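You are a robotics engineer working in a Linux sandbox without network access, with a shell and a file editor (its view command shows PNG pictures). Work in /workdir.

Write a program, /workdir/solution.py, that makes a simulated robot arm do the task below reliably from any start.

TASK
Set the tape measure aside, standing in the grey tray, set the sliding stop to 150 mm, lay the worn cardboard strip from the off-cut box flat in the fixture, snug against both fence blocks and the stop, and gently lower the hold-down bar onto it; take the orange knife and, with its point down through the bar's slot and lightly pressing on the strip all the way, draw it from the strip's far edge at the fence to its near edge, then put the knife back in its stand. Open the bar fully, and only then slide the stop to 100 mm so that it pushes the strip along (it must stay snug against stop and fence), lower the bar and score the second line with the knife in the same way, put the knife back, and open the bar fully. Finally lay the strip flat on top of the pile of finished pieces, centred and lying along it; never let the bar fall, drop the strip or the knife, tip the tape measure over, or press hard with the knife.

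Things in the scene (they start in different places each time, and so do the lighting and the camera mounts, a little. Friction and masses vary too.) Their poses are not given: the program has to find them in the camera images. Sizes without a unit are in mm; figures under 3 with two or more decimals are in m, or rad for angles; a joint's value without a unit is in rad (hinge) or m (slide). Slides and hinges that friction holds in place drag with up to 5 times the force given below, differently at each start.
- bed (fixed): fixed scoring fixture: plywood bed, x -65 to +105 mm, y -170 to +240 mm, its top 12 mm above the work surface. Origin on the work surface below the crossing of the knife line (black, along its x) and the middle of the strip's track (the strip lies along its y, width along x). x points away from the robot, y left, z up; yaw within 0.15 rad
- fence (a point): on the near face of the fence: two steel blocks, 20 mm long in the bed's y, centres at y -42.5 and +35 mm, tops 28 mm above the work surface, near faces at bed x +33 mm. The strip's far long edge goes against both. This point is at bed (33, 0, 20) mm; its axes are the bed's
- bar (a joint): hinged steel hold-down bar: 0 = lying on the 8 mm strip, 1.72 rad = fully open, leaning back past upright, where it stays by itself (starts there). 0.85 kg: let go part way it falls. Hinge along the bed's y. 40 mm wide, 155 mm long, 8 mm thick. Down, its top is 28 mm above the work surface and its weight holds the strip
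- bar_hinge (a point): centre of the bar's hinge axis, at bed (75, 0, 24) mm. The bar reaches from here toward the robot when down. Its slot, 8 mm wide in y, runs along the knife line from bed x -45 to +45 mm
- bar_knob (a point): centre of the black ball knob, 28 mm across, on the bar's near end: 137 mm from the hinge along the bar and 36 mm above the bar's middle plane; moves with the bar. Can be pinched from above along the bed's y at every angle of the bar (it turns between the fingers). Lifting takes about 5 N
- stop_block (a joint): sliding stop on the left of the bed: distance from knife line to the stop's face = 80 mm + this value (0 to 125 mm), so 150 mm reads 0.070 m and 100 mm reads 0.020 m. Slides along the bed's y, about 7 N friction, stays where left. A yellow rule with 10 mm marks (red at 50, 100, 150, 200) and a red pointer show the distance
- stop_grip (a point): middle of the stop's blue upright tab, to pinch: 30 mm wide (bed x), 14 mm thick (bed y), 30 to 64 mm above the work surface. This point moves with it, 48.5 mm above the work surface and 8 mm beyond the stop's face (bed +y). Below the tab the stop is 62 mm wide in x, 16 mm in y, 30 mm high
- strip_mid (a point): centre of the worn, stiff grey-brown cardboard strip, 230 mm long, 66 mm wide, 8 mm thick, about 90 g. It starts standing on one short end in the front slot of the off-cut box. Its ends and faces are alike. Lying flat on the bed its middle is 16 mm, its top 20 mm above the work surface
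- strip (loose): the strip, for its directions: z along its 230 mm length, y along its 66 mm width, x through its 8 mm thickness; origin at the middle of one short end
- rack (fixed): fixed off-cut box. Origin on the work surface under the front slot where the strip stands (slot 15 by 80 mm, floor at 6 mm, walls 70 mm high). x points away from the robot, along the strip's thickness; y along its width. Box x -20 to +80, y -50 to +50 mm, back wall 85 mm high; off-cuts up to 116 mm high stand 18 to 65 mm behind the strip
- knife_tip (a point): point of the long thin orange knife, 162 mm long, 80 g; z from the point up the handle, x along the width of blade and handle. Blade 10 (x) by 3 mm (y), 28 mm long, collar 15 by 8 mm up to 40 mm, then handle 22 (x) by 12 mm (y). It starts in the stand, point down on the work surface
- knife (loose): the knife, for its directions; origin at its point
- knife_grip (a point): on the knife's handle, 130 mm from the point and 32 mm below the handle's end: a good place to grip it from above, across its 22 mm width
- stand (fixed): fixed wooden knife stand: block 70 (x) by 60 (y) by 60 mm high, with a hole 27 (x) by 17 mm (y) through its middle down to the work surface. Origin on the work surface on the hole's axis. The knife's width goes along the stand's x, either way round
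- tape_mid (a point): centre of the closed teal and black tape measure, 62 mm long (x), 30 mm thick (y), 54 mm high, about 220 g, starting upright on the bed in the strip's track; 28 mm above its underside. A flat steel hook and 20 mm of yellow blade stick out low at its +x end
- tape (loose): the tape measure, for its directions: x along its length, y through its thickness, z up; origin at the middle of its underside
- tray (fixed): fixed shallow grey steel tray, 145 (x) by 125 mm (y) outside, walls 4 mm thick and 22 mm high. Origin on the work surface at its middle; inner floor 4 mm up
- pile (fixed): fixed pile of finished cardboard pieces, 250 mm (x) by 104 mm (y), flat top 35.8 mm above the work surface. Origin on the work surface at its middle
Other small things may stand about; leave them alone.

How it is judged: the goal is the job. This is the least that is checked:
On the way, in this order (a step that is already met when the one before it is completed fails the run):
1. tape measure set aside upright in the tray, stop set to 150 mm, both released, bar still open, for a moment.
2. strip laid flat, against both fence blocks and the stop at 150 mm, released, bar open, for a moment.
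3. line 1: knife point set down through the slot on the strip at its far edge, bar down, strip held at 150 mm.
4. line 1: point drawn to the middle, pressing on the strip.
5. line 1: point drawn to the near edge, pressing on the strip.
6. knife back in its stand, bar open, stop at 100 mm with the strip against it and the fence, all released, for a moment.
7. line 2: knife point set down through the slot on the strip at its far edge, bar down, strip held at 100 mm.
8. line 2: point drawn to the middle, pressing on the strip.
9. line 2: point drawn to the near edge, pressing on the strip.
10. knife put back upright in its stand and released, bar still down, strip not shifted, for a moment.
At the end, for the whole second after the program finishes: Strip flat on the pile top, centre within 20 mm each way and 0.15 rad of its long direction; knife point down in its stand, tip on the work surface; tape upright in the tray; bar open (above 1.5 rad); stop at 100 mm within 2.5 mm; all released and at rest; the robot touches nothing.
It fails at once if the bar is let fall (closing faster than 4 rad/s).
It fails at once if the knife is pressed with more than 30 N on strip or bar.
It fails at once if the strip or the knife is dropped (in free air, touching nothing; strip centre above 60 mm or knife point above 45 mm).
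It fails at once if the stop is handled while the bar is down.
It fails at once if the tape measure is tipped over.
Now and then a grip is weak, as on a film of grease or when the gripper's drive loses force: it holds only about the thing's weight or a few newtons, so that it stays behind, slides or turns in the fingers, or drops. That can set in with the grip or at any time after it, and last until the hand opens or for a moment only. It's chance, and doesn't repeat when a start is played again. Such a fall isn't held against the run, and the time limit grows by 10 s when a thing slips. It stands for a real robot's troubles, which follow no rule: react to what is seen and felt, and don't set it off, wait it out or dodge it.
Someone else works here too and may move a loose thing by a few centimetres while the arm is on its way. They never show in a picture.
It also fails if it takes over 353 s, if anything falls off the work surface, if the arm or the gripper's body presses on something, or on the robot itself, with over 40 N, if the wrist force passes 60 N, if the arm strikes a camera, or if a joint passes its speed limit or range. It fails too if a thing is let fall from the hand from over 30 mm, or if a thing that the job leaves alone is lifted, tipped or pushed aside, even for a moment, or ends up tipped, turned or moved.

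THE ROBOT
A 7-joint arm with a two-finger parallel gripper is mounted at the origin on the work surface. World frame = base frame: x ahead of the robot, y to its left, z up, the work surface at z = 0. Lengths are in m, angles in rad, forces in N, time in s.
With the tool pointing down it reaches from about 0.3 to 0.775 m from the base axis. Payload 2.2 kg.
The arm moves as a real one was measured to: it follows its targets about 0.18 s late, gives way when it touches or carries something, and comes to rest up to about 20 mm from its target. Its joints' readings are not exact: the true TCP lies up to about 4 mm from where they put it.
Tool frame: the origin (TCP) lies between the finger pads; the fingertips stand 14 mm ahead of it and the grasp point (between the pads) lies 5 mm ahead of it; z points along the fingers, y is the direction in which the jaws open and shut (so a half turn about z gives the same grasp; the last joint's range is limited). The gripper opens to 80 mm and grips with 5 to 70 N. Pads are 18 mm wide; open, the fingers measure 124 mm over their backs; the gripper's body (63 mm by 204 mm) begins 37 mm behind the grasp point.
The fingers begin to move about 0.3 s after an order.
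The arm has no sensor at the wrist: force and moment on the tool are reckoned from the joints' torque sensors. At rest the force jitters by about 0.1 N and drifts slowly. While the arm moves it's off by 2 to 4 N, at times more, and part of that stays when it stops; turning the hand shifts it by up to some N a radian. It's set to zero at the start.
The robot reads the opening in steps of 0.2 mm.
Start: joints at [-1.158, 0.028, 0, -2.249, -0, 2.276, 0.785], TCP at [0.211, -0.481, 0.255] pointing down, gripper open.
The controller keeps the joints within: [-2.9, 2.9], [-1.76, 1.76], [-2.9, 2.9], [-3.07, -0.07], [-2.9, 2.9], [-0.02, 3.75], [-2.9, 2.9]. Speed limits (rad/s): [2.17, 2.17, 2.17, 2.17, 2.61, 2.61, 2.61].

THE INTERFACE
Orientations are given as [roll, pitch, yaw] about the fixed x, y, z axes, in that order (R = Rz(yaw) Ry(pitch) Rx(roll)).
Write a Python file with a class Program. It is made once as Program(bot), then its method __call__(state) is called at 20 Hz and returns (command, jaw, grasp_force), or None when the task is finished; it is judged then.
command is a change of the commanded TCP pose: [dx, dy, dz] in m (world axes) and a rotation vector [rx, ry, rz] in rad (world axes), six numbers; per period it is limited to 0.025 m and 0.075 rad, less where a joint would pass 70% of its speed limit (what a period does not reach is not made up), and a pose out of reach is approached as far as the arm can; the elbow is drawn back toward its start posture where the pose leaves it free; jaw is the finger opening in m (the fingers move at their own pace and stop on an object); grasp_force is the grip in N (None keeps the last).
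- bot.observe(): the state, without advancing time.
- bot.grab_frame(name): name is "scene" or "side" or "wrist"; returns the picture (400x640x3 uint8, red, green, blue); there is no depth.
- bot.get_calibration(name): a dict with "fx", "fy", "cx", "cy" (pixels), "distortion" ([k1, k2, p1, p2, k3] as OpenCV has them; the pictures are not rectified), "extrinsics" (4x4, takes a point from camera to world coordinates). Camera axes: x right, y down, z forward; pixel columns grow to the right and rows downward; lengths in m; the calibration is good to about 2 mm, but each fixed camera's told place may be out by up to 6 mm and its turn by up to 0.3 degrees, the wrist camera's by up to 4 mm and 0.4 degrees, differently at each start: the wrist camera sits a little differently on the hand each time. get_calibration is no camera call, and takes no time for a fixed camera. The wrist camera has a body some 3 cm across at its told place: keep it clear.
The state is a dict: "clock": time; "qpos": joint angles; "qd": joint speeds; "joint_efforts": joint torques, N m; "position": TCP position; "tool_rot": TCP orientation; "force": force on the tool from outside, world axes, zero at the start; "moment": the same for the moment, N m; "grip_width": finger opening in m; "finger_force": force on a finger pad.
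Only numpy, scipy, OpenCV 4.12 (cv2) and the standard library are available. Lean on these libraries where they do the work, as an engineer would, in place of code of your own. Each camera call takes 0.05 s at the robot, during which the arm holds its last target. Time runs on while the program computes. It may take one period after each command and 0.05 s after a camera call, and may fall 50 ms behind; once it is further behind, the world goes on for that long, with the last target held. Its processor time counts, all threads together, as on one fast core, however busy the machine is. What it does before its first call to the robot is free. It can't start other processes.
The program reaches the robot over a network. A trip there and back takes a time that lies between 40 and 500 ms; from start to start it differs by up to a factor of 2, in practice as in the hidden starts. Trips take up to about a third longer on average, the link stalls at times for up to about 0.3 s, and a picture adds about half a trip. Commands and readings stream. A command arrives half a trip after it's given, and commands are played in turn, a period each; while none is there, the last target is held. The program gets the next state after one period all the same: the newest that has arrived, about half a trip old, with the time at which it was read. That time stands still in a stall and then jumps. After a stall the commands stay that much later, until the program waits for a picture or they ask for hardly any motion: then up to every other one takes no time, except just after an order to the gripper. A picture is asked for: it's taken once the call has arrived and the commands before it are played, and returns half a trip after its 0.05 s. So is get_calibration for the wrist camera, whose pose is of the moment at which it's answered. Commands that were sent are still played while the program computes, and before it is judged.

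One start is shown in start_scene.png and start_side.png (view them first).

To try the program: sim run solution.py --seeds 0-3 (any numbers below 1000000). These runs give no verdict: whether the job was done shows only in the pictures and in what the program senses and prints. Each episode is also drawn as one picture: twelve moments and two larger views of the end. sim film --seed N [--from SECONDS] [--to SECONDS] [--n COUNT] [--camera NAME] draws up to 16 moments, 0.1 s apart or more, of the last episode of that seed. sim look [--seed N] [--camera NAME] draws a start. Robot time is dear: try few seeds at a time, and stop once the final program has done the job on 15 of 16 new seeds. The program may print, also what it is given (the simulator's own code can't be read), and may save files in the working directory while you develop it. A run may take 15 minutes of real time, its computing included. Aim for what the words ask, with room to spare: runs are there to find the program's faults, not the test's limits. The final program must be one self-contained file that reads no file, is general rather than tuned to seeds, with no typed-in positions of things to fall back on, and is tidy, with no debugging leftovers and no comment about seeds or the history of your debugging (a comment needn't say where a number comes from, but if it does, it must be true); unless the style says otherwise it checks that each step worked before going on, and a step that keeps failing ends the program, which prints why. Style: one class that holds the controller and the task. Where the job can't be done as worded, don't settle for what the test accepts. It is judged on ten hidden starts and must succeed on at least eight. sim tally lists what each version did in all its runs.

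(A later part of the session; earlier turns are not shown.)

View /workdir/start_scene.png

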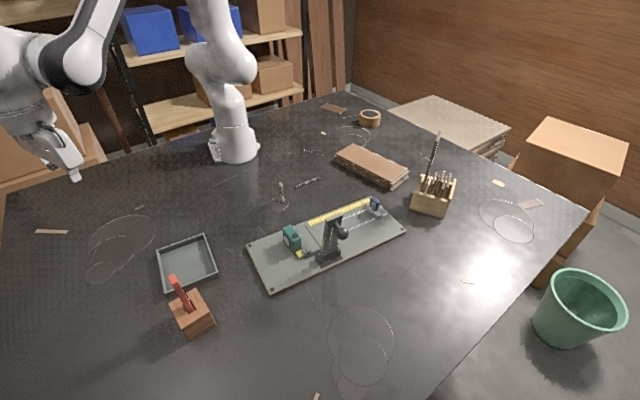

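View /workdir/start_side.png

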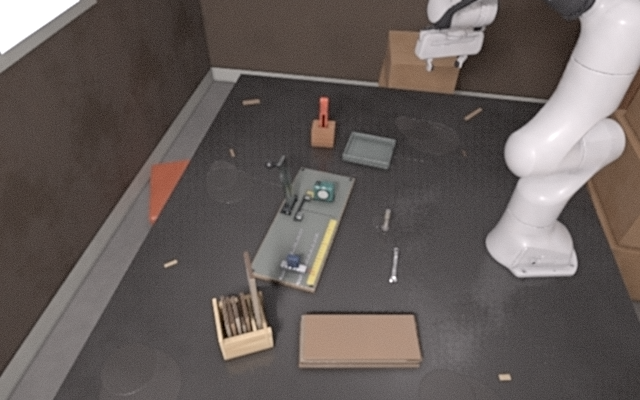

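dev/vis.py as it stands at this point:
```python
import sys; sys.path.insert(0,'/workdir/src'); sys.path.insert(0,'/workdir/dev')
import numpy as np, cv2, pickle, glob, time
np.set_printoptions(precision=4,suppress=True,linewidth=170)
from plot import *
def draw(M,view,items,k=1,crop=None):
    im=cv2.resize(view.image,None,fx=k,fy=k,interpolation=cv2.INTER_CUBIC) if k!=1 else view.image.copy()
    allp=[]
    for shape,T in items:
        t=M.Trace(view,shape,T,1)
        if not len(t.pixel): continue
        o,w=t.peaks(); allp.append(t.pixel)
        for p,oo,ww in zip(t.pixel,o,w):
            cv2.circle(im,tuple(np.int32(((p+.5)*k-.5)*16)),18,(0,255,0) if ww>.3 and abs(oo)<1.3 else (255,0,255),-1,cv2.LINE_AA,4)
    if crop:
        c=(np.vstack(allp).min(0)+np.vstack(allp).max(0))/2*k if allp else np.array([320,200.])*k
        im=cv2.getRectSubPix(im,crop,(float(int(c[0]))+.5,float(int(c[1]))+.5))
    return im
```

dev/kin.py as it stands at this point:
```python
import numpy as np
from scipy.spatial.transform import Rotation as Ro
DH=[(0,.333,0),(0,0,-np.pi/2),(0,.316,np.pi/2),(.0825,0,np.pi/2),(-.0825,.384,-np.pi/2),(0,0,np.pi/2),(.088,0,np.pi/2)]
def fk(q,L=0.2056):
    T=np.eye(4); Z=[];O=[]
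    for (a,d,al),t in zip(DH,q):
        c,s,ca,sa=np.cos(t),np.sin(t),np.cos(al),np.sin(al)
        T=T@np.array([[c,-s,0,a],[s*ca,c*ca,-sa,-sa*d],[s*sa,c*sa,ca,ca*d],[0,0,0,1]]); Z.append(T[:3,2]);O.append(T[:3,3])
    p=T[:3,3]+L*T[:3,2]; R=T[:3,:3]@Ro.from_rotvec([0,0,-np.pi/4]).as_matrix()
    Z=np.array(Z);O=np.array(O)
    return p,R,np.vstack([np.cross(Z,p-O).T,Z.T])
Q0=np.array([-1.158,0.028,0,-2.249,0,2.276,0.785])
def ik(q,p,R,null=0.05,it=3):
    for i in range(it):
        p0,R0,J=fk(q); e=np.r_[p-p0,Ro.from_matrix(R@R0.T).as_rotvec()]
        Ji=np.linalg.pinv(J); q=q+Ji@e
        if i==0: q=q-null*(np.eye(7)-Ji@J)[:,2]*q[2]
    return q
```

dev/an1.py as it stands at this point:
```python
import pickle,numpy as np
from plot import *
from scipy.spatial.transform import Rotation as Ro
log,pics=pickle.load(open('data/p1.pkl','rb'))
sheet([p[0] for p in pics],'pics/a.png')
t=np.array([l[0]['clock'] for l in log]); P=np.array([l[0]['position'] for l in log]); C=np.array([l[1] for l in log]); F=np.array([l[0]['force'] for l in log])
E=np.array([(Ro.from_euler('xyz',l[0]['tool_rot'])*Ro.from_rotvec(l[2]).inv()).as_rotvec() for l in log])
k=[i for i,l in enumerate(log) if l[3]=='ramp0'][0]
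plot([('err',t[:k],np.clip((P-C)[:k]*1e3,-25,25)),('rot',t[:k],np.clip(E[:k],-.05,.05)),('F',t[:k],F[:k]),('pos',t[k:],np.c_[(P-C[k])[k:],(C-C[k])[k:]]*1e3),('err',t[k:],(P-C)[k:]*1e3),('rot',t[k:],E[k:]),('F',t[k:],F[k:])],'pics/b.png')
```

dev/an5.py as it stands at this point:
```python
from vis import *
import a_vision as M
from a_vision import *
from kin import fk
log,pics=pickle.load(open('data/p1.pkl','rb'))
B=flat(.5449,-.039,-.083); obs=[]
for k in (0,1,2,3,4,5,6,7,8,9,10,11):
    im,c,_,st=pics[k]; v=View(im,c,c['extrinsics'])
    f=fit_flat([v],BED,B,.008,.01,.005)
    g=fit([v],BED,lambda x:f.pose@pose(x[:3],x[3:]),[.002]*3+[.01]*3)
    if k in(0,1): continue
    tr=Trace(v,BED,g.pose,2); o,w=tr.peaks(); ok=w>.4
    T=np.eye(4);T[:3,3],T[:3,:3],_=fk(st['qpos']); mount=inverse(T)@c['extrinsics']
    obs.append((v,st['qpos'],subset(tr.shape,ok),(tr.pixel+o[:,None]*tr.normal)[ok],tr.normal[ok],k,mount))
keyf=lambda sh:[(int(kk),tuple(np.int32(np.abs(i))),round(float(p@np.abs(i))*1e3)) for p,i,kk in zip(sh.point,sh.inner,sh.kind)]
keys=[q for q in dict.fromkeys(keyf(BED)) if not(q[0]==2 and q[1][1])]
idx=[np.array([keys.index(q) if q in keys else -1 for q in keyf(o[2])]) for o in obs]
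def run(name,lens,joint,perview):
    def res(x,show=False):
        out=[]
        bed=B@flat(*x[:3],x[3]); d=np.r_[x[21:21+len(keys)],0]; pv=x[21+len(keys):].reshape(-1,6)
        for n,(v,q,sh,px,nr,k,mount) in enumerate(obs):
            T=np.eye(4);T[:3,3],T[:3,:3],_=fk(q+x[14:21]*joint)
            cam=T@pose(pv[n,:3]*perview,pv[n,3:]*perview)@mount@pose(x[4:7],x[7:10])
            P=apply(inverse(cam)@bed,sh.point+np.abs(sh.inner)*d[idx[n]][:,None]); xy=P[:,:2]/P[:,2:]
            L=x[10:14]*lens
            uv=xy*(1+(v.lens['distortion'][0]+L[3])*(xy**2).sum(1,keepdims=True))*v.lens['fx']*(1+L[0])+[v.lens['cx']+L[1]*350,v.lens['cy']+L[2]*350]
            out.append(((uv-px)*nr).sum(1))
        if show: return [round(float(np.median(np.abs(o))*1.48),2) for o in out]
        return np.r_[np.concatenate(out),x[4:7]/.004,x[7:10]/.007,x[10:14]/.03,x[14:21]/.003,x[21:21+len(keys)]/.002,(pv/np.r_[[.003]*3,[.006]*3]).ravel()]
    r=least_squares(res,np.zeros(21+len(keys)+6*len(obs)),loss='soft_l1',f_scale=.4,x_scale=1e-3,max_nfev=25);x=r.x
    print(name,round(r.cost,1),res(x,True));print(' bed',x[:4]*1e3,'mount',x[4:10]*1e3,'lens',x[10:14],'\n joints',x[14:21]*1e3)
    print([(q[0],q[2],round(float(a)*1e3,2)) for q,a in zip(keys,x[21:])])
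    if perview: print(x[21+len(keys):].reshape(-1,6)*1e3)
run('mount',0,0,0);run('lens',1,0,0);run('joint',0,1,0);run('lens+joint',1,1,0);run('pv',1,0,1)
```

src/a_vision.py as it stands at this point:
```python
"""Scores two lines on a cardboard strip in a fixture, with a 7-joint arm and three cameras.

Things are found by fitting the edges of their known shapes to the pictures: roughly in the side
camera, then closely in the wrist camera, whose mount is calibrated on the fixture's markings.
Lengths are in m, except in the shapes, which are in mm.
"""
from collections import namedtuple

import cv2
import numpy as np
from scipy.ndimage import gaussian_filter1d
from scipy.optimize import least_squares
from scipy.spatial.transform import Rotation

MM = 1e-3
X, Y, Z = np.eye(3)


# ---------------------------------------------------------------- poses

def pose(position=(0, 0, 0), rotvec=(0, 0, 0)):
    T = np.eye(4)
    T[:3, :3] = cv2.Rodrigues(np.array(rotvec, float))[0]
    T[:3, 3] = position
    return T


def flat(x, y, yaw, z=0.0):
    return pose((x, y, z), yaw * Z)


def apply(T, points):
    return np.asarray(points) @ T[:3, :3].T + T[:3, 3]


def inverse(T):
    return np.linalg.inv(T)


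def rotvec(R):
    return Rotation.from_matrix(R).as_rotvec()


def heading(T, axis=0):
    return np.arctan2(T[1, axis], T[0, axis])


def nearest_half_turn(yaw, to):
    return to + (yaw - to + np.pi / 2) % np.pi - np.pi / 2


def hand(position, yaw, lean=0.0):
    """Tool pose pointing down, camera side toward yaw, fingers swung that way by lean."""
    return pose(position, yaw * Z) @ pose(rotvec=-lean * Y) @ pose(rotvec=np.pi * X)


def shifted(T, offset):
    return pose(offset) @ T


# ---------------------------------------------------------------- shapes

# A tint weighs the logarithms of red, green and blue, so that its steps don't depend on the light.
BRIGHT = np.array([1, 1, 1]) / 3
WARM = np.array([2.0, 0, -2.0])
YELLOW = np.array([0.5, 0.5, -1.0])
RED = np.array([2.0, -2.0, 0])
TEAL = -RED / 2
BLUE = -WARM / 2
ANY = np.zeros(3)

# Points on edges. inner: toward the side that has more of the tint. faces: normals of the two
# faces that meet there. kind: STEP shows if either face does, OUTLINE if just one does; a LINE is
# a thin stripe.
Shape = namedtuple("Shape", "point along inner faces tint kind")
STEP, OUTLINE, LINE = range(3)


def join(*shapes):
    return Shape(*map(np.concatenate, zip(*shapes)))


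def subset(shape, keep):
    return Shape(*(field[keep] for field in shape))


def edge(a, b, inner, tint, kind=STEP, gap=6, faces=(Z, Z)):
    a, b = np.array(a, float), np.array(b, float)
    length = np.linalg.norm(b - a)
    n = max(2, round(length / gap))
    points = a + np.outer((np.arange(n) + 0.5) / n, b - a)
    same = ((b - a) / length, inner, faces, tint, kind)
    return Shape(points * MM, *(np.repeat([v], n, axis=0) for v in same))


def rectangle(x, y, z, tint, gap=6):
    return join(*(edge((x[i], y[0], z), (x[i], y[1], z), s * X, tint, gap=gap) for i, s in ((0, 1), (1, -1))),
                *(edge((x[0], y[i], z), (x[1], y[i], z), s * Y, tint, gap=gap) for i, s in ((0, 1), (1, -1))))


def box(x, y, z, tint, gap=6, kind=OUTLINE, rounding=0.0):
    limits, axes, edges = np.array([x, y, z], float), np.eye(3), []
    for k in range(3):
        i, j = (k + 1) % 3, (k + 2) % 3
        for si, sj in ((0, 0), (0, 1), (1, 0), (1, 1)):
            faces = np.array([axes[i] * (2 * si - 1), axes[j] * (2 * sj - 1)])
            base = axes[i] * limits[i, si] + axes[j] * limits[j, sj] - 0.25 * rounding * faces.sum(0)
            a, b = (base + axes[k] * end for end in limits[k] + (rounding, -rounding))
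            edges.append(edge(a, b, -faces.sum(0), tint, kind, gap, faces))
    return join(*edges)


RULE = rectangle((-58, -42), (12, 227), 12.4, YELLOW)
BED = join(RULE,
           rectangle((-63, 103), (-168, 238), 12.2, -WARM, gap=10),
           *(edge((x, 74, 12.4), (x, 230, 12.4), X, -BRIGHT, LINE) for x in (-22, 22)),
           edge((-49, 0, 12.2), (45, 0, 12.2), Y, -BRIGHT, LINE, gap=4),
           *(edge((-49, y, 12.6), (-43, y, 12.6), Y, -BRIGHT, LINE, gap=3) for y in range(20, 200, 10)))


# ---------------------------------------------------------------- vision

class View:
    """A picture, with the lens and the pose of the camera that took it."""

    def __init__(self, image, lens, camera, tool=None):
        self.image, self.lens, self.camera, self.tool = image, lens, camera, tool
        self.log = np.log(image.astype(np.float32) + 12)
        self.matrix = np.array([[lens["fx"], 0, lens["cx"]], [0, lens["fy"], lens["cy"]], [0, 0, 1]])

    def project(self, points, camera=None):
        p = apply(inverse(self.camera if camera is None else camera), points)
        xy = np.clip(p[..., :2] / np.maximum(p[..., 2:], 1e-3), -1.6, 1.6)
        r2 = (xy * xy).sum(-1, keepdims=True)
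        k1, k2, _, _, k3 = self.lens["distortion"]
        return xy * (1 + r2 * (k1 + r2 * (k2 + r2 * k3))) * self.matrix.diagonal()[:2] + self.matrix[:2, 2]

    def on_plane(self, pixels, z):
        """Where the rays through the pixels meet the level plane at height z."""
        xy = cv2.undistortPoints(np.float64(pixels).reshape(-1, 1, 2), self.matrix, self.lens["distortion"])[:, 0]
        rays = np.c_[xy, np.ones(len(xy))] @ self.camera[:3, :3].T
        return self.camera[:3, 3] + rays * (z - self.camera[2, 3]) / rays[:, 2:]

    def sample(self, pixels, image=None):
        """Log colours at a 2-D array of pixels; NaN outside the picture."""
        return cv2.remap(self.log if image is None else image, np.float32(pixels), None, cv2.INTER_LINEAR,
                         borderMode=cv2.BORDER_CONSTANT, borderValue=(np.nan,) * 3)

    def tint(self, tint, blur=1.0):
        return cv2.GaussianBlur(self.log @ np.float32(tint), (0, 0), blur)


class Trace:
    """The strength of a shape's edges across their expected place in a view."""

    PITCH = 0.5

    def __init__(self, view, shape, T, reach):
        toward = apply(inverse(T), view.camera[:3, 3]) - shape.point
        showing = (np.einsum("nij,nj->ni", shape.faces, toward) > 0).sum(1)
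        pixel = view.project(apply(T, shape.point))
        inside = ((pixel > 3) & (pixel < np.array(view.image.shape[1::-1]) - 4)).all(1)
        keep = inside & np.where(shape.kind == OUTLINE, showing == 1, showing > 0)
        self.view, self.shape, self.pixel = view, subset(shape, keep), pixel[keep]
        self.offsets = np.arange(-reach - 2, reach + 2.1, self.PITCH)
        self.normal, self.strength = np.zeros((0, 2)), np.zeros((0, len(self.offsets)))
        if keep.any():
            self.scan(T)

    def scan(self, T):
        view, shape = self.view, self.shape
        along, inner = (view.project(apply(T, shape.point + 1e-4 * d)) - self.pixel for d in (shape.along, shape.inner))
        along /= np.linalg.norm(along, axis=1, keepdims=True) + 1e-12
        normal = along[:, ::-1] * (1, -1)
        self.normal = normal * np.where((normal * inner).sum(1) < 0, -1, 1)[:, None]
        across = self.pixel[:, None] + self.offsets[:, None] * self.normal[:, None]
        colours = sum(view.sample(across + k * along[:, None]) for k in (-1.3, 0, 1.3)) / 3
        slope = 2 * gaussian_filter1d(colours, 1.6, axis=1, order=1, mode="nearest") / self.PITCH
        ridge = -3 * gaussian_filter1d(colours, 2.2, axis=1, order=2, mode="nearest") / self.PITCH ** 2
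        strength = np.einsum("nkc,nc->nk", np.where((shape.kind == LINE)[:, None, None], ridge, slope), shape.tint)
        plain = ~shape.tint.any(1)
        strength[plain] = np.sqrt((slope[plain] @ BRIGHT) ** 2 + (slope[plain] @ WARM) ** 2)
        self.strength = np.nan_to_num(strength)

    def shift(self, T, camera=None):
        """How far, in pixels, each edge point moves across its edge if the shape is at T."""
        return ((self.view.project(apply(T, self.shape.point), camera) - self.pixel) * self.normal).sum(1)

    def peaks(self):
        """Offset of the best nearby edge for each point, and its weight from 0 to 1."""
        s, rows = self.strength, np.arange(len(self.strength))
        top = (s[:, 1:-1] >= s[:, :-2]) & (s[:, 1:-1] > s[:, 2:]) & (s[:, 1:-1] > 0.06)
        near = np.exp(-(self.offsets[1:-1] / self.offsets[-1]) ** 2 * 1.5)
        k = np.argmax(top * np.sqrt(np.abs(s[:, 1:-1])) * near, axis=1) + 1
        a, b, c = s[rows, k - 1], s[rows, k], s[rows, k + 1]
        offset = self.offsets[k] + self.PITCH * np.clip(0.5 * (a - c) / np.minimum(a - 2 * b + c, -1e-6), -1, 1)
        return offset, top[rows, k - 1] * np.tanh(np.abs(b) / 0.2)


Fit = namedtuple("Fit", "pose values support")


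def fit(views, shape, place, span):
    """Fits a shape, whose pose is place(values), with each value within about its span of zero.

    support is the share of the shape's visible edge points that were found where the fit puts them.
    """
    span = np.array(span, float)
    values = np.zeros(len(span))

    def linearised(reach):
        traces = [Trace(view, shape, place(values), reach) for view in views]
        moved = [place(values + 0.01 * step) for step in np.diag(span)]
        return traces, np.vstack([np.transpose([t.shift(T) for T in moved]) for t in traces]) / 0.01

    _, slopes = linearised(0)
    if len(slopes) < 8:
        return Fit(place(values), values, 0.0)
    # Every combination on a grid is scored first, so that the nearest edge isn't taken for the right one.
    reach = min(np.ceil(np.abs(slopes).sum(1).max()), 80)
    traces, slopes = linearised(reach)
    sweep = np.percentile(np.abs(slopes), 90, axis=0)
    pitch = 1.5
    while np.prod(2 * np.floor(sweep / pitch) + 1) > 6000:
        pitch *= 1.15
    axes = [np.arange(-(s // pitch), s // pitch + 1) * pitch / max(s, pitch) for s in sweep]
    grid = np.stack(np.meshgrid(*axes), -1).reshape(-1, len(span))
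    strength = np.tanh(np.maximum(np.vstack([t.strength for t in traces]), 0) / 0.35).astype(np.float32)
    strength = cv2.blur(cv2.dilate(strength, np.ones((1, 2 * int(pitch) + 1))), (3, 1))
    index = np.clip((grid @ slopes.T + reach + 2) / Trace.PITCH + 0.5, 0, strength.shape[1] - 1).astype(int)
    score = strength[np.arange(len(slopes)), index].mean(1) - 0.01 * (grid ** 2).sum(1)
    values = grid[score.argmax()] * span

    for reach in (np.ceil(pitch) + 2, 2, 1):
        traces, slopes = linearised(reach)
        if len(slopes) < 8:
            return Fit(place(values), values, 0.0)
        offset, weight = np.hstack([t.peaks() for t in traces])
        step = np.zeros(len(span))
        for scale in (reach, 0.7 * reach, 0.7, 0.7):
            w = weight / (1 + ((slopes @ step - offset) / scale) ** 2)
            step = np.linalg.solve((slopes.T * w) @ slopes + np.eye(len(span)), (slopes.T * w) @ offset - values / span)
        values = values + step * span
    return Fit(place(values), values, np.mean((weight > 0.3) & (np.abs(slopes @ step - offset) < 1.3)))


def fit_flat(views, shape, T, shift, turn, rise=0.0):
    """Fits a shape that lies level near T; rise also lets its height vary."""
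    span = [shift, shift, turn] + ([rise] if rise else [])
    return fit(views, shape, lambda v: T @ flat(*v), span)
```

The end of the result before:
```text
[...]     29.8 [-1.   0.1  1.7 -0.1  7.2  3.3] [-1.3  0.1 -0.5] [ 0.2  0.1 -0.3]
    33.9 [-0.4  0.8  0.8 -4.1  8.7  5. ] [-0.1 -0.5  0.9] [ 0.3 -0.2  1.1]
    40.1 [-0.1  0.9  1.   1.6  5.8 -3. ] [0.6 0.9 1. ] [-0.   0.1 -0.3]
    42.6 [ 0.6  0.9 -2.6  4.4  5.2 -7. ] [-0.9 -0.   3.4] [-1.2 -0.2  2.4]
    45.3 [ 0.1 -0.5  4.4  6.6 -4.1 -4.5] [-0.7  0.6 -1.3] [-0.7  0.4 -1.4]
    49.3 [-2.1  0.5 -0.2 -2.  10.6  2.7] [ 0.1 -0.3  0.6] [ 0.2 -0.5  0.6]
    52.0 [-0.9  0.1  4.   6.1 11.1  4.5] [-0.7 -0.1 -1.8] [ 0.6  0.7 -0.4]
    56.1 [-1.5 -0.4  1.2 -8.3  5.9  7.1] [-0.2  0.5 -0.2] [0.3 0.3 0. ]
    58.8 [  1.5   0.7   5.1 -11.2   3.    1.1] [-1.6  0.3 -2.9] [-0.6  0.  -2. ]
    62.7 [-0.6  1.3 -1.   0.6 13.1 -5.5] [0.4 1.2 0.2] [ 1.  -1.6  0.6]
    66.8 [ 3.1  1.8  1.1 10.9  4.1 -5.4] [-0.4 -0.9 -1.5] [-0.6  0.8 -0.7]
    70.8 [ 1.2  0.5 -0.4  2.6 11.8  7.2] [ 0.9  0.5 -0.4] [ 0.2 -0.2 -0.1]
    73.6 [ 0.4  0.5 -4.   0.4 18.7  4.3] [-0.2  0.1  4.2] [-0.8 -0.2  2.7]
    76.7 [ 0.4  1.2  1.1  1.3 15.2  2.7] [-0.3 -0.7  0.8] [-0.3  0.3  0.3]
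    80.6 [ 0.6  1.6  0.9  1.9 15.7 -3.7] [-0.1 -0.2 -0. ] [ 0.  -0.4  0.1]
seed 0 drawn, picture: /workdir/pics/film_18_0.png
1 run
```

```bash
cd /workdir; cat > dev/an6.py <<'E'
from vis import *
import a_vision as M
from a_vision import *
from kin import fk
log,pics=pickle.load(open('data/p2_0.pkl','rb'))
B=flat(.5449,-.039,-.083); obs=[]; ims=[]
Q=np.array([l[0]['qpos'] for l in log]); 
S=np.zeros_like(Q); anchor=Q[0].copy(); w=.002
for i in range(len(Q)):
    anchor=np.clip(anchor,Q[i]-w,Q[i]+w); S[i]=(Q[i]-anchor)/w
for k in range(1,len(pics)):
    im,c,s0,st,n=pics[k]; v=View(im,c,c['extrinsics'])
    f=fit_flat([v],BED,B,.012,.04,.008)
    f=fit_flat([v],BED,f.pose,.002,.01,.003)
    g=fit([v],BED,lambda x:f.pose@pose(x[:3],x[3:]),[.002]*3+[.01]*3)
    g=fit([v],BED,lambda x:g.pose@pose(x[:3],x[3:]),[.003]*3+[.02]*3)
    print(k,st['position'],(inverse(B)@g.pose)[:3,3]*1e3,rotvec((inverse(B)@g.pose)[:3,:3])*1e3,round(g.support,2),np.round(S[n-1],1))
    ims.append(draw(M,v,[(BED,g.pose)]))
    tr=Trace(v,BED,g.pose,2); o,w=tr.peaks(); ok=w>.4
    T=np.eye(4);T[:3,3],T[:3,:3],_=fk(st['qpos']); mount=inverse(T)@c['extrinsics']
    obs.append((v,st['qpos'],subset(tr.shape,ok),(tr.pixel+o[:,None]*tr.normal)[ok],tr.normal[ok],S[n-1],mount,st['joint_efforts']))
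sheet(ims[10:22],'pics/a.png')
keyf=lambda sh:[(int(kk),tuple(np.int32(np.abs(i))),round(float(p@np.abs(i))*1e3)) for p,i,kk in zip(sh.point,sh.inner,sh.kind)]
keys=[q for q in dict.fromkeys(keyf(BED)) if not(q[0]==2 and q[1][1])]
idx=[np.array([keys.index(q) if q in keys else -1 for q in keyf(o[2])]) for o in obs]
def run(name,lens,joint,back,flex):
    def res(x,show=False):
        out=[]
        bed=B@flat(*x[:3],x[3]); d=np.r_[x[35:],0]
        for n,(v,q,sh,px,nr,s,mount,te) in enumerate(obs):
            T=np.eye(4);T[:3,3],T[:3,:3],_=fk(q+x[14:21]*joint+x[21:28]*s*back+x[28:35]*te/10*flex)
            cam=T@mount@pose(x[4:7],x[7:10])
            P=apply(inverse(cam)@bed,sh.point+np.abs(sh.inner)*d[idx[n]][:,None]); xy=P[:,:2]/P[:,2:]
            L=x[10:14]*lens
            uv=xy*(1+(v.lens['distortion'][0]+L[3])*(xy**2).sum(1,keepdims=True))*v.lens['fx']*(1+L[0])+[v.lens['cx']+L[1]*350,v.lens['cy']+L[2]*350]
            out.append(((uv-px)*nr).sum(1))
        if show: return [round(float(np.median(np.abs(o))*1.48),2) for o in out]
        return np.r_[np.concatenate(out),x[4:7]/.002,x[7:10]/.007,x[10:14]/.03,x[14:35]/.003,x[35:]/.002]
    r=least_squares(res,np.zeros(35+len(keys)),loss='soft_l1',f_scale=.4,x_scale=1e-3,max_nfev=25);x=r.x
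    print(name,round(r.cost,1),res(x,True));print(' bed',x[:4]*1e3,'mount',x[4:10]*1e3,'lens',x[10:14],'\n joints',np.round(x[14:35].reshape(3,7)*1e3,1))
    print([(q[0],q[2],round(float(a)*1e3,2)) for q,a in zip(keys,x[35:])])
run('mount',0,0,0,0);run('lens',1,0,0,0);run('joint',0,1,0,0);run('lens+joint',1,1,0,0);run('back',0,1,1,0);run('all',1,1,1,1)
E
python3 dev/an6.py
```

View /workdir/pics/a.png

```text
1 [0.5399 0.0004 0.2501] [ 1.5586 -0.3463  3.4274] [ -9.3652 -25.3964   0.338 ] 0.84 [ 1.  1. -1.  1.  1.  1.  1.]
2 [0.54   0.0303 0.2499] [0.4093 0.3298 6.3735] [-1.2549 -2.9267 -0.4215] 0.81 [ 1.  1. -1.  1.  1.  1.  1.]
3 [0.5402 0.     0.2498] [ 1.4917 -0.4705  3.405 ] [ -9.1401 -23.764    0.4404] 0.84 [ 1.  -0.2 -1.  -0.9  1.   1.  -1. ]
4 [0.5401 0.0001 0.2496] [ 0.5652 -1.1322  4.9922] [-12.5491   9.8818   1.7459] 0.87 [ 1.  -0.4 -1.  -1.   1.   1.  -1. ]
5 [ 0.5401 -0.0001  0.2495] [ 1.5019 -0.4973  3.4377] [ -8.7072 -26.8298   0.5091] 0.83 [ 1.  -0.4 -1.  -1.   1.   1.   1. ]
6 [ 0.5401 -0.0018  0.2495] [0.0422 0.0517 4.2948] [-5.7438  1.6808 -6.1826] 0.82 [ 1.  -0.4 -1.  -1.   1.   0.8  1. ]
7 [ 0.5401 -0.0002  0.2495] [ 1.4953 -0.4996  3.4946] [ -8.09   -27.8523   0.5267] 0.81 [ 1.  -0.4 -0.4 -1.   1.   0.8 -1. ]
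8 [ 0.5701 -0.0002  0.2507] [1.0481 0.4048 6.0399] [-6.4793 12.4604 -1.4724] 0.83 [ 1.  -1.  -0.4 -0.4  1.  -1.  -1. ]
9 [ 0.5404 -0.0002  0.2493] [ 1.2376 -0.3286  5.3054] [ -0.7987 -11.3048   1.1693] 0.77 [ 1.  -1.  -0.4 -1.   1.   1.  -1. ]
10 [ 0.5103 -0.0001  0.2491] [-0.6825 -1.3455  4.0577] [-7.2054  5.3185 -4.7981] 0.92 [ 1.  -1.  -0.4 -1.   1.   1.  -1. ]
11 [ 0.5398 -0.0001  0.2504] [ 1.4621 -0.549   3.4176] [ -9.724  -23.2473   0.3251] 0.84 [ 1.  -1.  -0.4 -0.8  1.  -1.  -1. ]
12 [0.5397 0.0302 0.2489] [ 2.1885 -3.4467  4.9925] [-11.3321 -11.2904   3.3942] 0.91 [ 1.   1.  -0.2  1.   0.6 -1.  -1. ]
13 [0.54   0.0302 0.2503] [1.8868 1.6564 3.9994] [-24.7256  21.9563  -4.8558] 0.83 [ 1.   1.  -0.5  1.   1.  -1.   1. ]
14 [0.5412 0.0301 0.3476] [ 3.8435 -2.6069  8.8994] [-30.4349 -25.4829  -9.336 ] 0.86 [-1.   1.   1.   1.  -1.  -0.4  1. ]
15 [0.5007 0.0595 0.2514] [8.8593 2.5721 5.3297] [  0.227  -42.3966  10.7453] 0.82 [ 1.  -1.  -1.   1.   1.  -1.  -0.5]
16 [0.5198 0.0605 0.2494] [-0.613   6.9198  1.4385] [  8.729  -15.1404   9.2782] 0.82 [-1. -1.  1. -1.  1.  1. -1.]
17 [0.5992 0.0793 0.2506] [ 0.9087 -3.2502  5.9973] [ 1.3978 -3.5894 -6.6666] 0.87 [-1.  -1.   1.  -1.   0.4  1.  -1. ]
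18 [0.5197 0.0797 0.25  ] [-4.5381 -4.9557  2.7733] [-1.6266  8.9563  3.8559] 0.97 [ 1. -1. -1. -1.  1. -1. -1.]
19 [0.5006 0.09   0.142 ] [0.2902 0.5204 4.076 ] [-2.6597  3.5106  5.3422] 0.84 [ 1.  -1.  -1.  -0.6 -1.   1.   1. ]
20 [0.499  0.0912 0.1394] [-3.0986  1.6026  2.8277] [-11.1325   5.1449  -3.7894] 0.87 [ 0.2 -0.1  1.  -1.  -0.9  1.   1. ]
21 [0.5005 0.0893 0.1406] [1.1986 5.4208 2.709 ] [-8.7709  4.4759  6.2903] 0.86 [-1.   1.   1.   1.  -1.  -0.6  1. ]
22 [0.4998 0.0903 0.1   ] [-1.2975  3.4249  2.9821] [ -9.0131 -10.5592   7.396 ] 0.95 [ 0.6  1.  -0.1  0.8  0.3  1.  -1. ]
23 [0.5007 0.0902 0.2473] [-2.4404 -0.4789  4.5337] [ 5.9623 10.2212 -4.8267] 0.97 [ 1.   0.7 -1.   1.   1.  -1.  -1. ]
24 [ 0.5403 -0.1204  0.2496] [ 3.442  -1.1904  2.8697] [ -6.5339 -30.5467   0.5423] 0.83 [-1.  1.  1.  1. -1. -1. -1.]
25 [0.5399 0.2005 0.2999] [-3.0268  2.0344  9.3518] [ 8.1116 -1.7822 -5.8939] 0.98 [ 1.  1. -1.  1.  1. -1.  1.]
mount 2716.5 [0.72, 0.81, 0.74, 0.96, 0.64, 0.74, 0.73, 1.01, 0.59, 0.86, 0.72, 0.91, 0.86, 2.78, 3.99, 2.43, 1.63, 4.05, 2.27, 1.93, 3.79, 2.05, 0.97, 1.35, 1.73]
 bed [-27.571   -1.3778  24.2095  -2.6045] mount [ -0.1426  -4.1016   1.4669  -2.4454   5.2725 -25.059 ] lens [ 0.  0. -0. -0.] 
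 joints [[ 0. -0. -0.  0. -0. -0.  0.]
 [-0.  0.  0. -0.  0.  0.  0.]
 [ 0. -0. -0. -0.  0. -0. -0.]]
[(0, -58, 30.92), (0, -42, 31.46), (0, 12, -1.01), (0, 227, 2.44), (0, -63, 30.44), (0, 103, 33.79), (0, -168, -3.63), (0, 238, 2.05), (2, -22, 31.65), (2, 22, 31.81)]
lens 2503.8 [0.45, 0.38, 0.53, 0.53, 0.51, 0.48, 0.55, 0.57, 0.46, 0.57, 0.6, 0.59, 1.03, 1.5, 3.61, 2.78, 1.52, 4.07, 1.98, 1.63, 2.3, 1.79, 0.4, 1.14, 0.69]
 bed [-8.7135 -1.212  21.3944 -2.4128] mount [ -1.7639  -3.9562  -9.7609 -15.4447  -5.0793 -23.8813] lens [ 0.0384 -0.0167  0.0144 -0.0099] 
 joints [[-0. -0.  0.  0. -0. -0. -0.]
 [-0.  0. -0. -0.  0. -0.  0.]
 [-0. -0. -0. -0. -0.  0.  0.]]
[(0, -58, 11.78), (0, -42, 12.4), (0, 12, -0.83), (0, 227, 2.37), (0, -63, 11.56), (0, 103, 14.64), (0, -168, -2.14), (0, 238, 2.12), (2, -22, 12.69), (2, 22, 12.85)]
joint 1229.8 [0.36, 0.31, 0.36, 0.28, 0.37, 0.32, 0.38, 0.33, 0.34, 0.46, 0.37, 0.42, 0.62, 0.45, 0.59, 0.4, 0.59, 0.55, 0.5, 1.28, 1.89, 1.47, 0.41, 0.47, 0.47]
 bed [ 0.9488  7.7381 33.589  -0.7189] mount [ -4.361   -1.884    1.8109   2.1892  19.9658 -42.5965] lens [-0.  0.  0.  0.] 
 joints [[-0.  -3.1  3.4 -4.6 23.9 -0.7 -0.9]
 [-0.   0.  -0.  -0.  -0.  -0.  -0. ]
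 [-0.   0.  -0.   0.  -0.   0.  -0. ]]
[(0, -58, -0.36), (0, -42, 0.26), (0, 12, -0.63), (0, 227, 1.72), (0, -63, -0.47), (0, 103, 2.12), (0, -168, -0.89), (0, 238, 1.33), (2, -22, 0.5), (2, 22, 0.48)]
lens+joint 1196.8 [0.36, 0.27, 0.33, 0.23, 0.33, 0.26, 0.34, 0.31, 0.29, 0.46, 0.35, 0.41, 0.66, 0.35, 0.36, 0.43, 0.43, 0.55, 0.61, 1.46, 2.38, 1.34, 0.36, 0.6, 0.57]
 bed [ 0.7867  8.0804 34.3655 -0.9704] mount [ -4.824   -1.2604  -0.8259  -2.9966  16.452  -42.0405] lens [ 0.0084 -0.0054  0.007  -0.0024] 
 joints [[-0.  -2.   4.5 -4.1 23.2 -1.2 -0.9]
 [-0.   0.   0.  -0.   0.  -0.   0. ]
 [ 0.   0.  -0.   0.  -0.   0.   0. ]]
[(0, -58, -0.53), (0, -42, 0.07), (0, 12, -0.65), (0, 227, 1.79), (0, -63, -0.55), (0, 103, 1.75), (0, -168, -0.47), (0, 238, 1.32), (2, -22, 0.35), (2, 22, 0.31)]
back 1217.0 [0.4, 0.34, 0.39, 0.37, 0.44, 0.36, 0.39, 0.37, 0.35, 0.47, 0.4, 0.41, 0.57, 0.43, 0.45, 0.37, 0.62, 0.6, 0.51, 1.13, 1.73, 1.42, 0.43, 0.45, 0.43]
 bed [ 1.1225  7.03   32.187  -1.2034] mount [ -4.1655  -1.9976   1.7287   1.869   19.3465 -42.561 ] lens [-0.  0. -0. -0.] 
 joints [[-0.  -1.2  2.  -3.3 24.  -0.9 -0.9]
 [ 0.6 -0.   0.6 -0.1 -0.2 -0.2 -0.2]
 [-0.   0.  -0.  -0.   0.  -0.   0. ]]
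[(0, -58, -0.44), (0, -42, 0.17), (0, 12, -0.65), (0, 227, 1.72), (0, -63, -0.58), (0, 103, 1.98), (0, -168, -0.83), (0, 238, 1.28), (2, -22, 0.4), (2, 22, 0.37)]
all 1125.4 [0.62, 0.33, 0.43, 0.31, 0.37, 0.32, 0.39, 0.36, 0.35, 0.46, 0.36, 0.52, 0.35, 0.4, 0.54, 0.33, 0.64, 0.45, 0.73, 1.27, 1.99, 1.06, 0.35, 0.52, 0.43]
 bed [ 0.0147  6.5264 31.9283  1.4637] mount [ -4.3333  -0.5362  -4.9618  -4.1044  15.587  -40.6947] lens [ 0.0148 -0.0053  0.0098 -0.0021] 
 joints [[ -0.  -12.8   2.9  -5.7  22.3  -2.5  -0.9]
 [  0.6   0.1   0.6  -0.1  -0.8  -0.4  -0.1]
 [ -0.5  -3.   -2.3   0.7   4.9  -5.7 -16.4]]
[(0, -58, -0.45), (0, -42, 0.08), (0, 12, -0.62), (0, 227, 1.61), (0, -63, -0.52), (0, 103, 1.42), (0, -168, -0.13), (0, 238, 0.95), (2, -22, 0.32), (2, 22, 0.24)]
```

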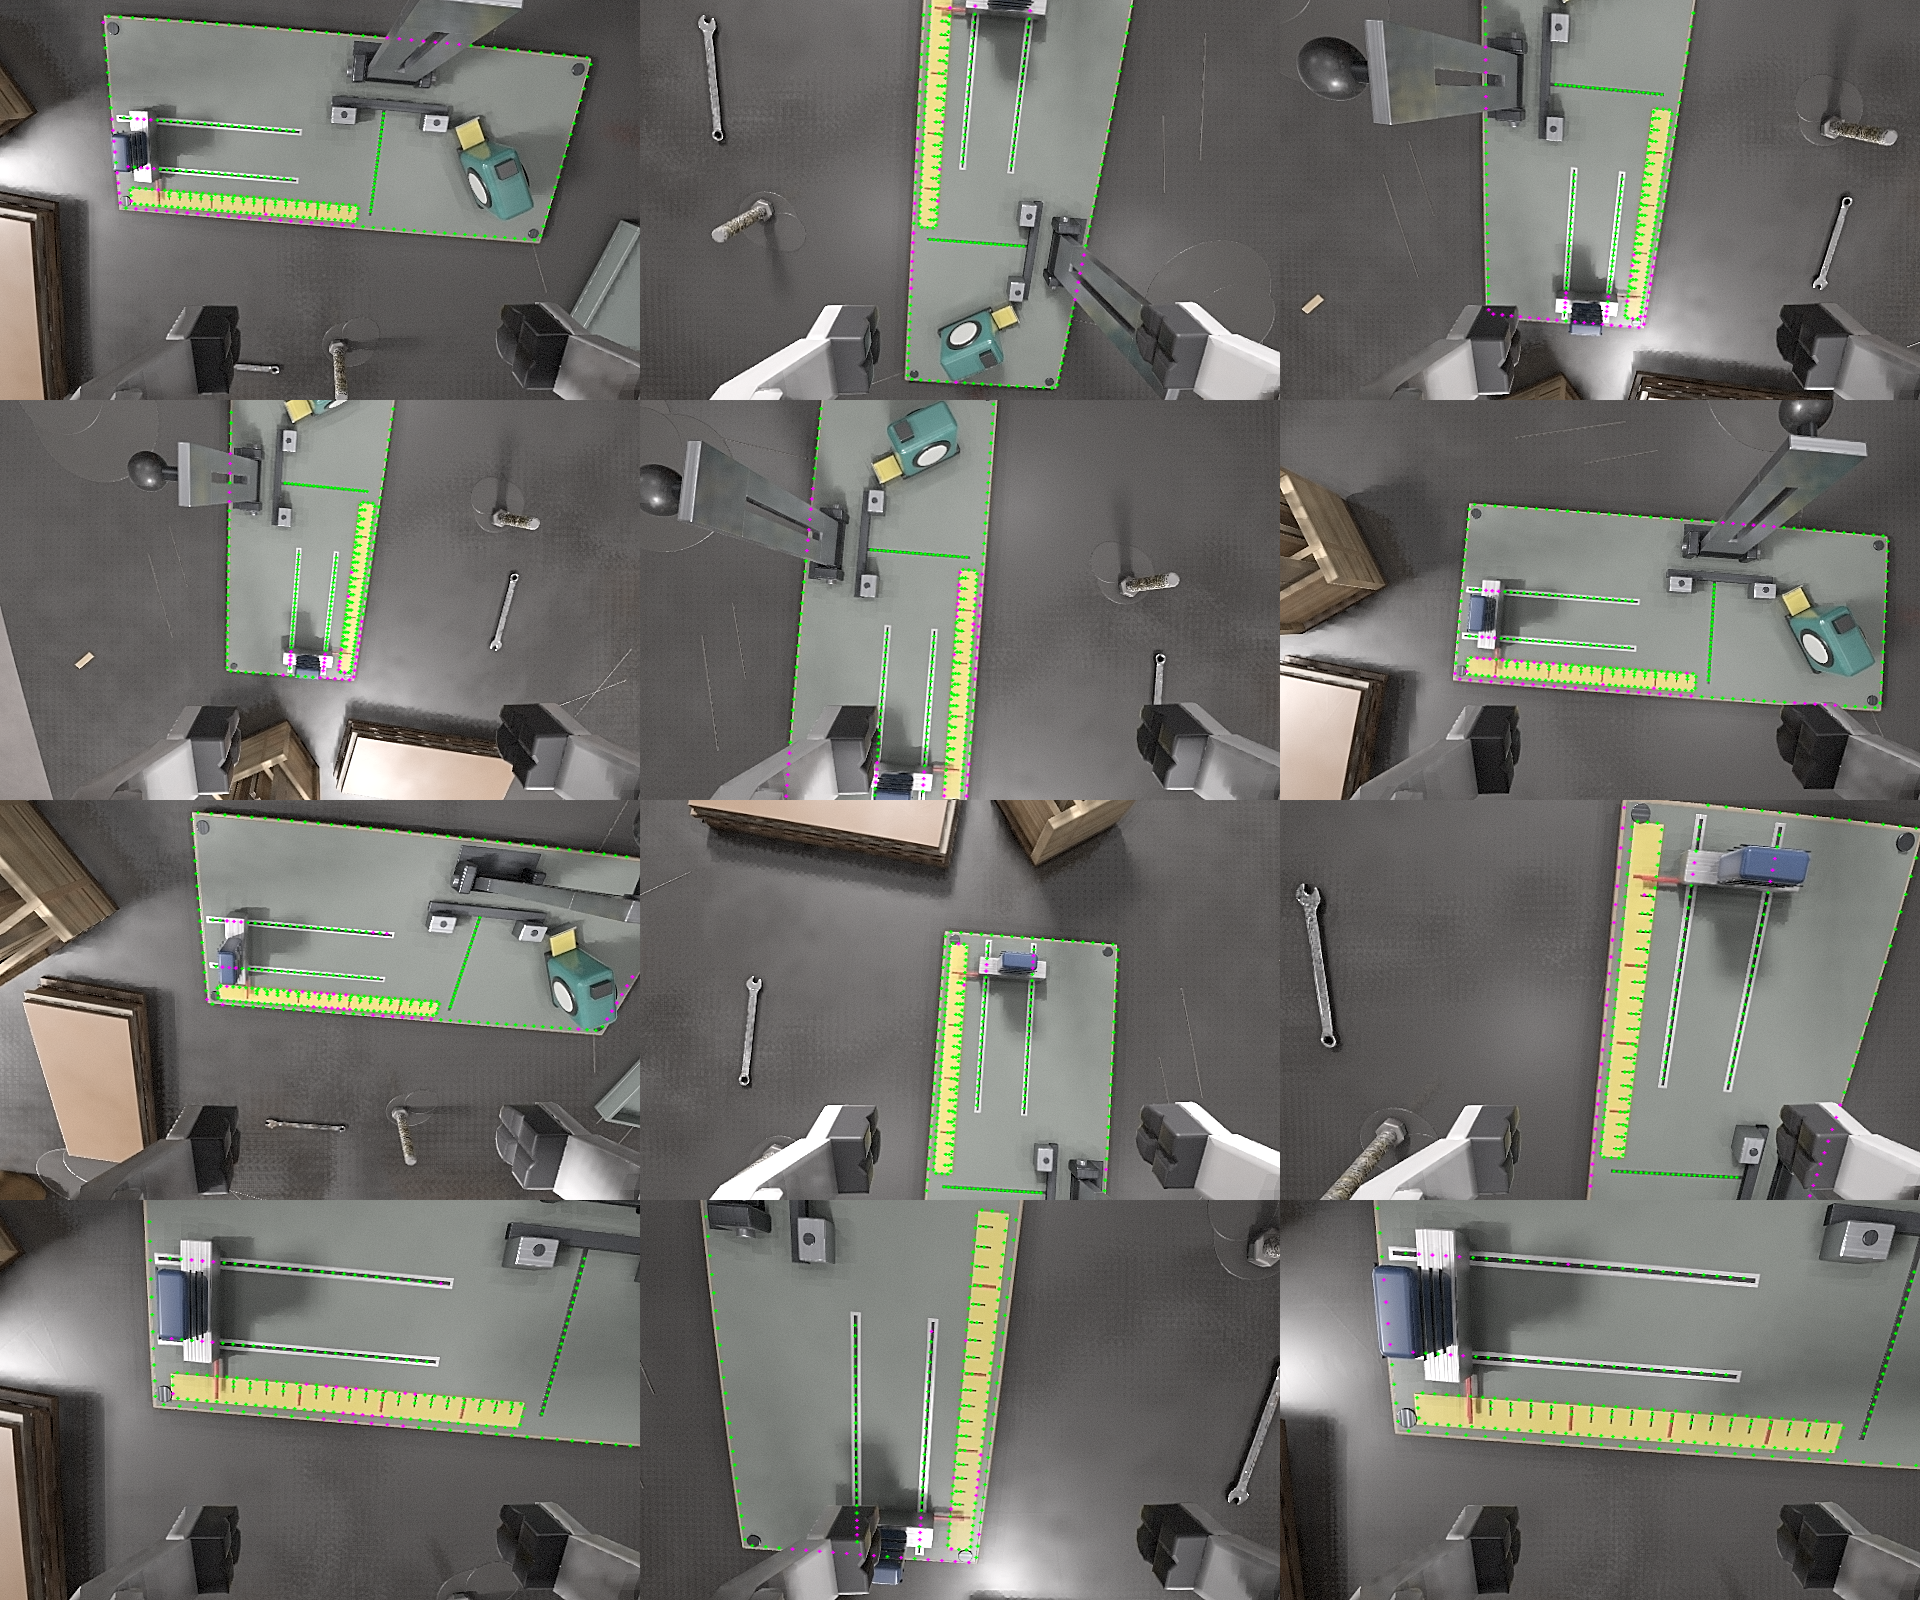

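```bash
cd /workdir; python3 - <<'E'
import re
s=open('src/a_vision.py').read()
a=s.index('# A tint weighs'); b=s.index('# Points on edges')
s=s[:a]+'''# A tint weighs a picture's three channels: brightness, log(red / green) and log(blue / green).
BRIGHT = np.array([1.0, 0, 0])
WARM = np.array([0, 2.0, -2.0])
YELLOW = np.array([0, 0.5, -1.0])
RED = np.array([0, 2.0, 0])
TEAL = np.array([0, -1.0, 0])
BLUE = np.array([0, -1.0, 1.0])
ANY = np.zeros(3)

'''+s[b:]
s=s.replace('''        self.log = np.log(image.astype(np.float32) + 12)
''','''        rgb = image.astype(np.float32)
        self.channels = cv2.transform(cv2.log(rgb + 12), np.float32([[0, 0, 0], [1, -1, 0], [0, -1, 1]]))
        self.channels[..., 0] = cv2.cvtColor(rgb, cv2.COLOR_RGB2GRAY) / 100
''').replace('self.log','self.channels').replace('Log colours','The channels')
a=s.index('RULE = '); b=s.index('# ---------------------------------------------------------------- vision')
s=s[:a]+'''RULE = rectangle((-58, -42), (12, 228), 12.4, BRIGHT)
BED = join(RULE,
           rectangle((-65, 105), (-170, 240), 12, BRIGHT, gap=10),
           *(edge((x, 74, 12.4), (x, 230, 12.4), X, -BRIGHT, LINE) for x in (-22, 22)),
           edge((-49, 0, 12.2), (45, 0, 12.2), Y, -BRIGHT, LINE, gap=4),
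           *(edge((-49, y, 12.6), (-43, y, 12.6), Y, -BRIGHT, LINE, gap=3) for y in range(20, 200, 10)))


'''+s[b:]
open('src/a_vision.py','w').write(s)
s=open('dev/an6.py').read()
s=s.replace("x[14:35]/.003","x[14:21]/.02,x[21:35]/.002").replace("run('mount',0,0,0,0);run('lens',1,0,0,0);","").replace("    print(k,st","    0 and print(k,st")
s=s.replace("return np.r_[np.concatenate(out),","return np.r_[np.concatenate(out),x[3]/.0001,").replace("loss='soft_l1',f_scale=.4","loss=lambda z:np.where(np.arange(len(z))<sum(len(o[3]) for o in obs),[np.log1p(z),1/(1+z),-1/(1+z)**2],[z,z*0+1,z*0]),f_scale=.6")
open('dev/an6.py','w').write(s)
E
python3 dev/an6.py
```

```text
joint 173.6 [0.13, 0.13, 0.12, 0.09, 0.13, 0.11, 0.13, 0.14, 0.11, 0.13, 0.12, 0.16, 0.22, 0.22, 0.2, 0.13, 0.3, 0.15, 0.18, 0.33, 0.34, 0.45, 0.12, 0.16, 0.15]
 bed [ 1.4706  6.9393 30.4952  0.077 ] mount [-1.89   -2.9137  1.0515  1.0225  8.0187 -1.8397] lens [-0.  0. -0. -0.] 
 joints [[ -0.   -2.    1.4  -2.4  24.9  -2.8 -42.9]
 [  0.   -0.    0.   -0.    0.    0.    0. ]
 [ -0.    0.    0.    0.   -0.    0.   -0. ]]
[(0, -58, -0.16), (0, -42, 0.12), (0, 12, 0.71), (0, 228, -0.22), (0, -65, 0.3), (0, 105, -0.18), (0, -170, 0.77), (0, 240, -0.34), (2, -22, 0.06), (2, 22, 0.05)]
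lens+joint 164.7 [0.14, 0.13, 0.12, 0.11, 0.12, 0.11, 0.13, 0.15, 0.13, 0.12, 0.1, 0.19, 0.2, 0.15, 0.2, 0.16, 0.28, 0.17, 0.2, 0.31, 0.34, 0.46, 0.12, 0.21, 0.13]
 bed [ 1.4864  6.5537 29.8786  0.0738] mount [-2.0765 -2.8401  0.7198 -0.8102  6.1045 -2.2449] lens [ 0.0014 -0.0027  0.0021 -0.002 ] 
 joints [[ -0.   -1.9   0.8  -2.2  24.7  -3.  -42.5]
 [ -0.    0.   -0.   -0.   -0.   -0.    0. ]
 [ -0.   -0.   -0.   -0.   -0.   -0.    0. ]]
[(0, -58, -0.15), (0, -42, 0.13), (0, 12, 0.7), (0, 228, -0.15), (0, -65, 0.32), (0, 105, -0.21), (0, -170, 0.85), (0, 240, -0.23), (2, -22, 0.07), (2, 22, 0.05)]
back 165.6 [0.13, 0.13, 0.12, 0.1, 0.13, 0.11, 0.13, 0.14, 0.12, 0.13, 0.12, 0.17, 0.2, 0.22, 0.19, 0.12, 0.28, 0.18, 0.2, 0.21, 0.3, 0.44, 0.13, 0.15, 0.15]
 bed [ 1.6944  6.4343 29.5456  0.0529] mount [-1.8676 -2.9251  0.958   0.9365  7.9383 -1.9018] lens [ 0.  0. -0.  0.] 
 joints [[ -0.   -1.3   0.4  -1.7  25.   -2.9 -43. ]
 [  0.4   0.1   0.4   0.   -0.1   0.   -0. ]
 [ -0.    0.   -0.   -0.   -0.    0.    0. ]]
[(0, -58, -0.2), (0, -42, 0.08), (0, 12, 0.71), (0, 228, -0.23), (0, -65, 0.26), (0, 105, -0.23), (0, -170, 0.76), (0, 240, -0.36), (2, -22, 0.02), (2, 22, 0.0)]
all 148.3 [0.13, 0.12, 0.12, 0.1, 0.13, 0.13, 0.11, 0.14, 0.11, 0.11, 0.11, 0.25, 0.18, 0.15, 0.14, 0.16, 0.18, 0.19, 0.19, 0.21, 0.27, 0.44, 0.13, 0.21, 0.11]
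 bed [ 1.079   6.2341 29.4014  0.0612] mount [-1.9629 -3.0236  0.2869 -0.5241  6.3569 -2.2913] lens [ 0.0021 -0.0023  0.0013 -0.0017] 
 joints [[  0.   -5.8   0.6  -2.7  24.6  -2.6 -42.2]
 [  0.4   0.1   0.5   0.   -0.1  -0.    0.1]
 [  0.6  -1.1  -1.3  -0.3   1.2  -0.2   0.2]]
[(0, -58, -0.17), (0, -42, 0.11), (0, 12, 0.72), (0, 228, -0.25), (0, -65, 0.3), (0, 105, -0.32), (0, -170, 1.0), (0, 240, -0.39), (2, -22, 0.04), (2, 22, 0.01)]
```

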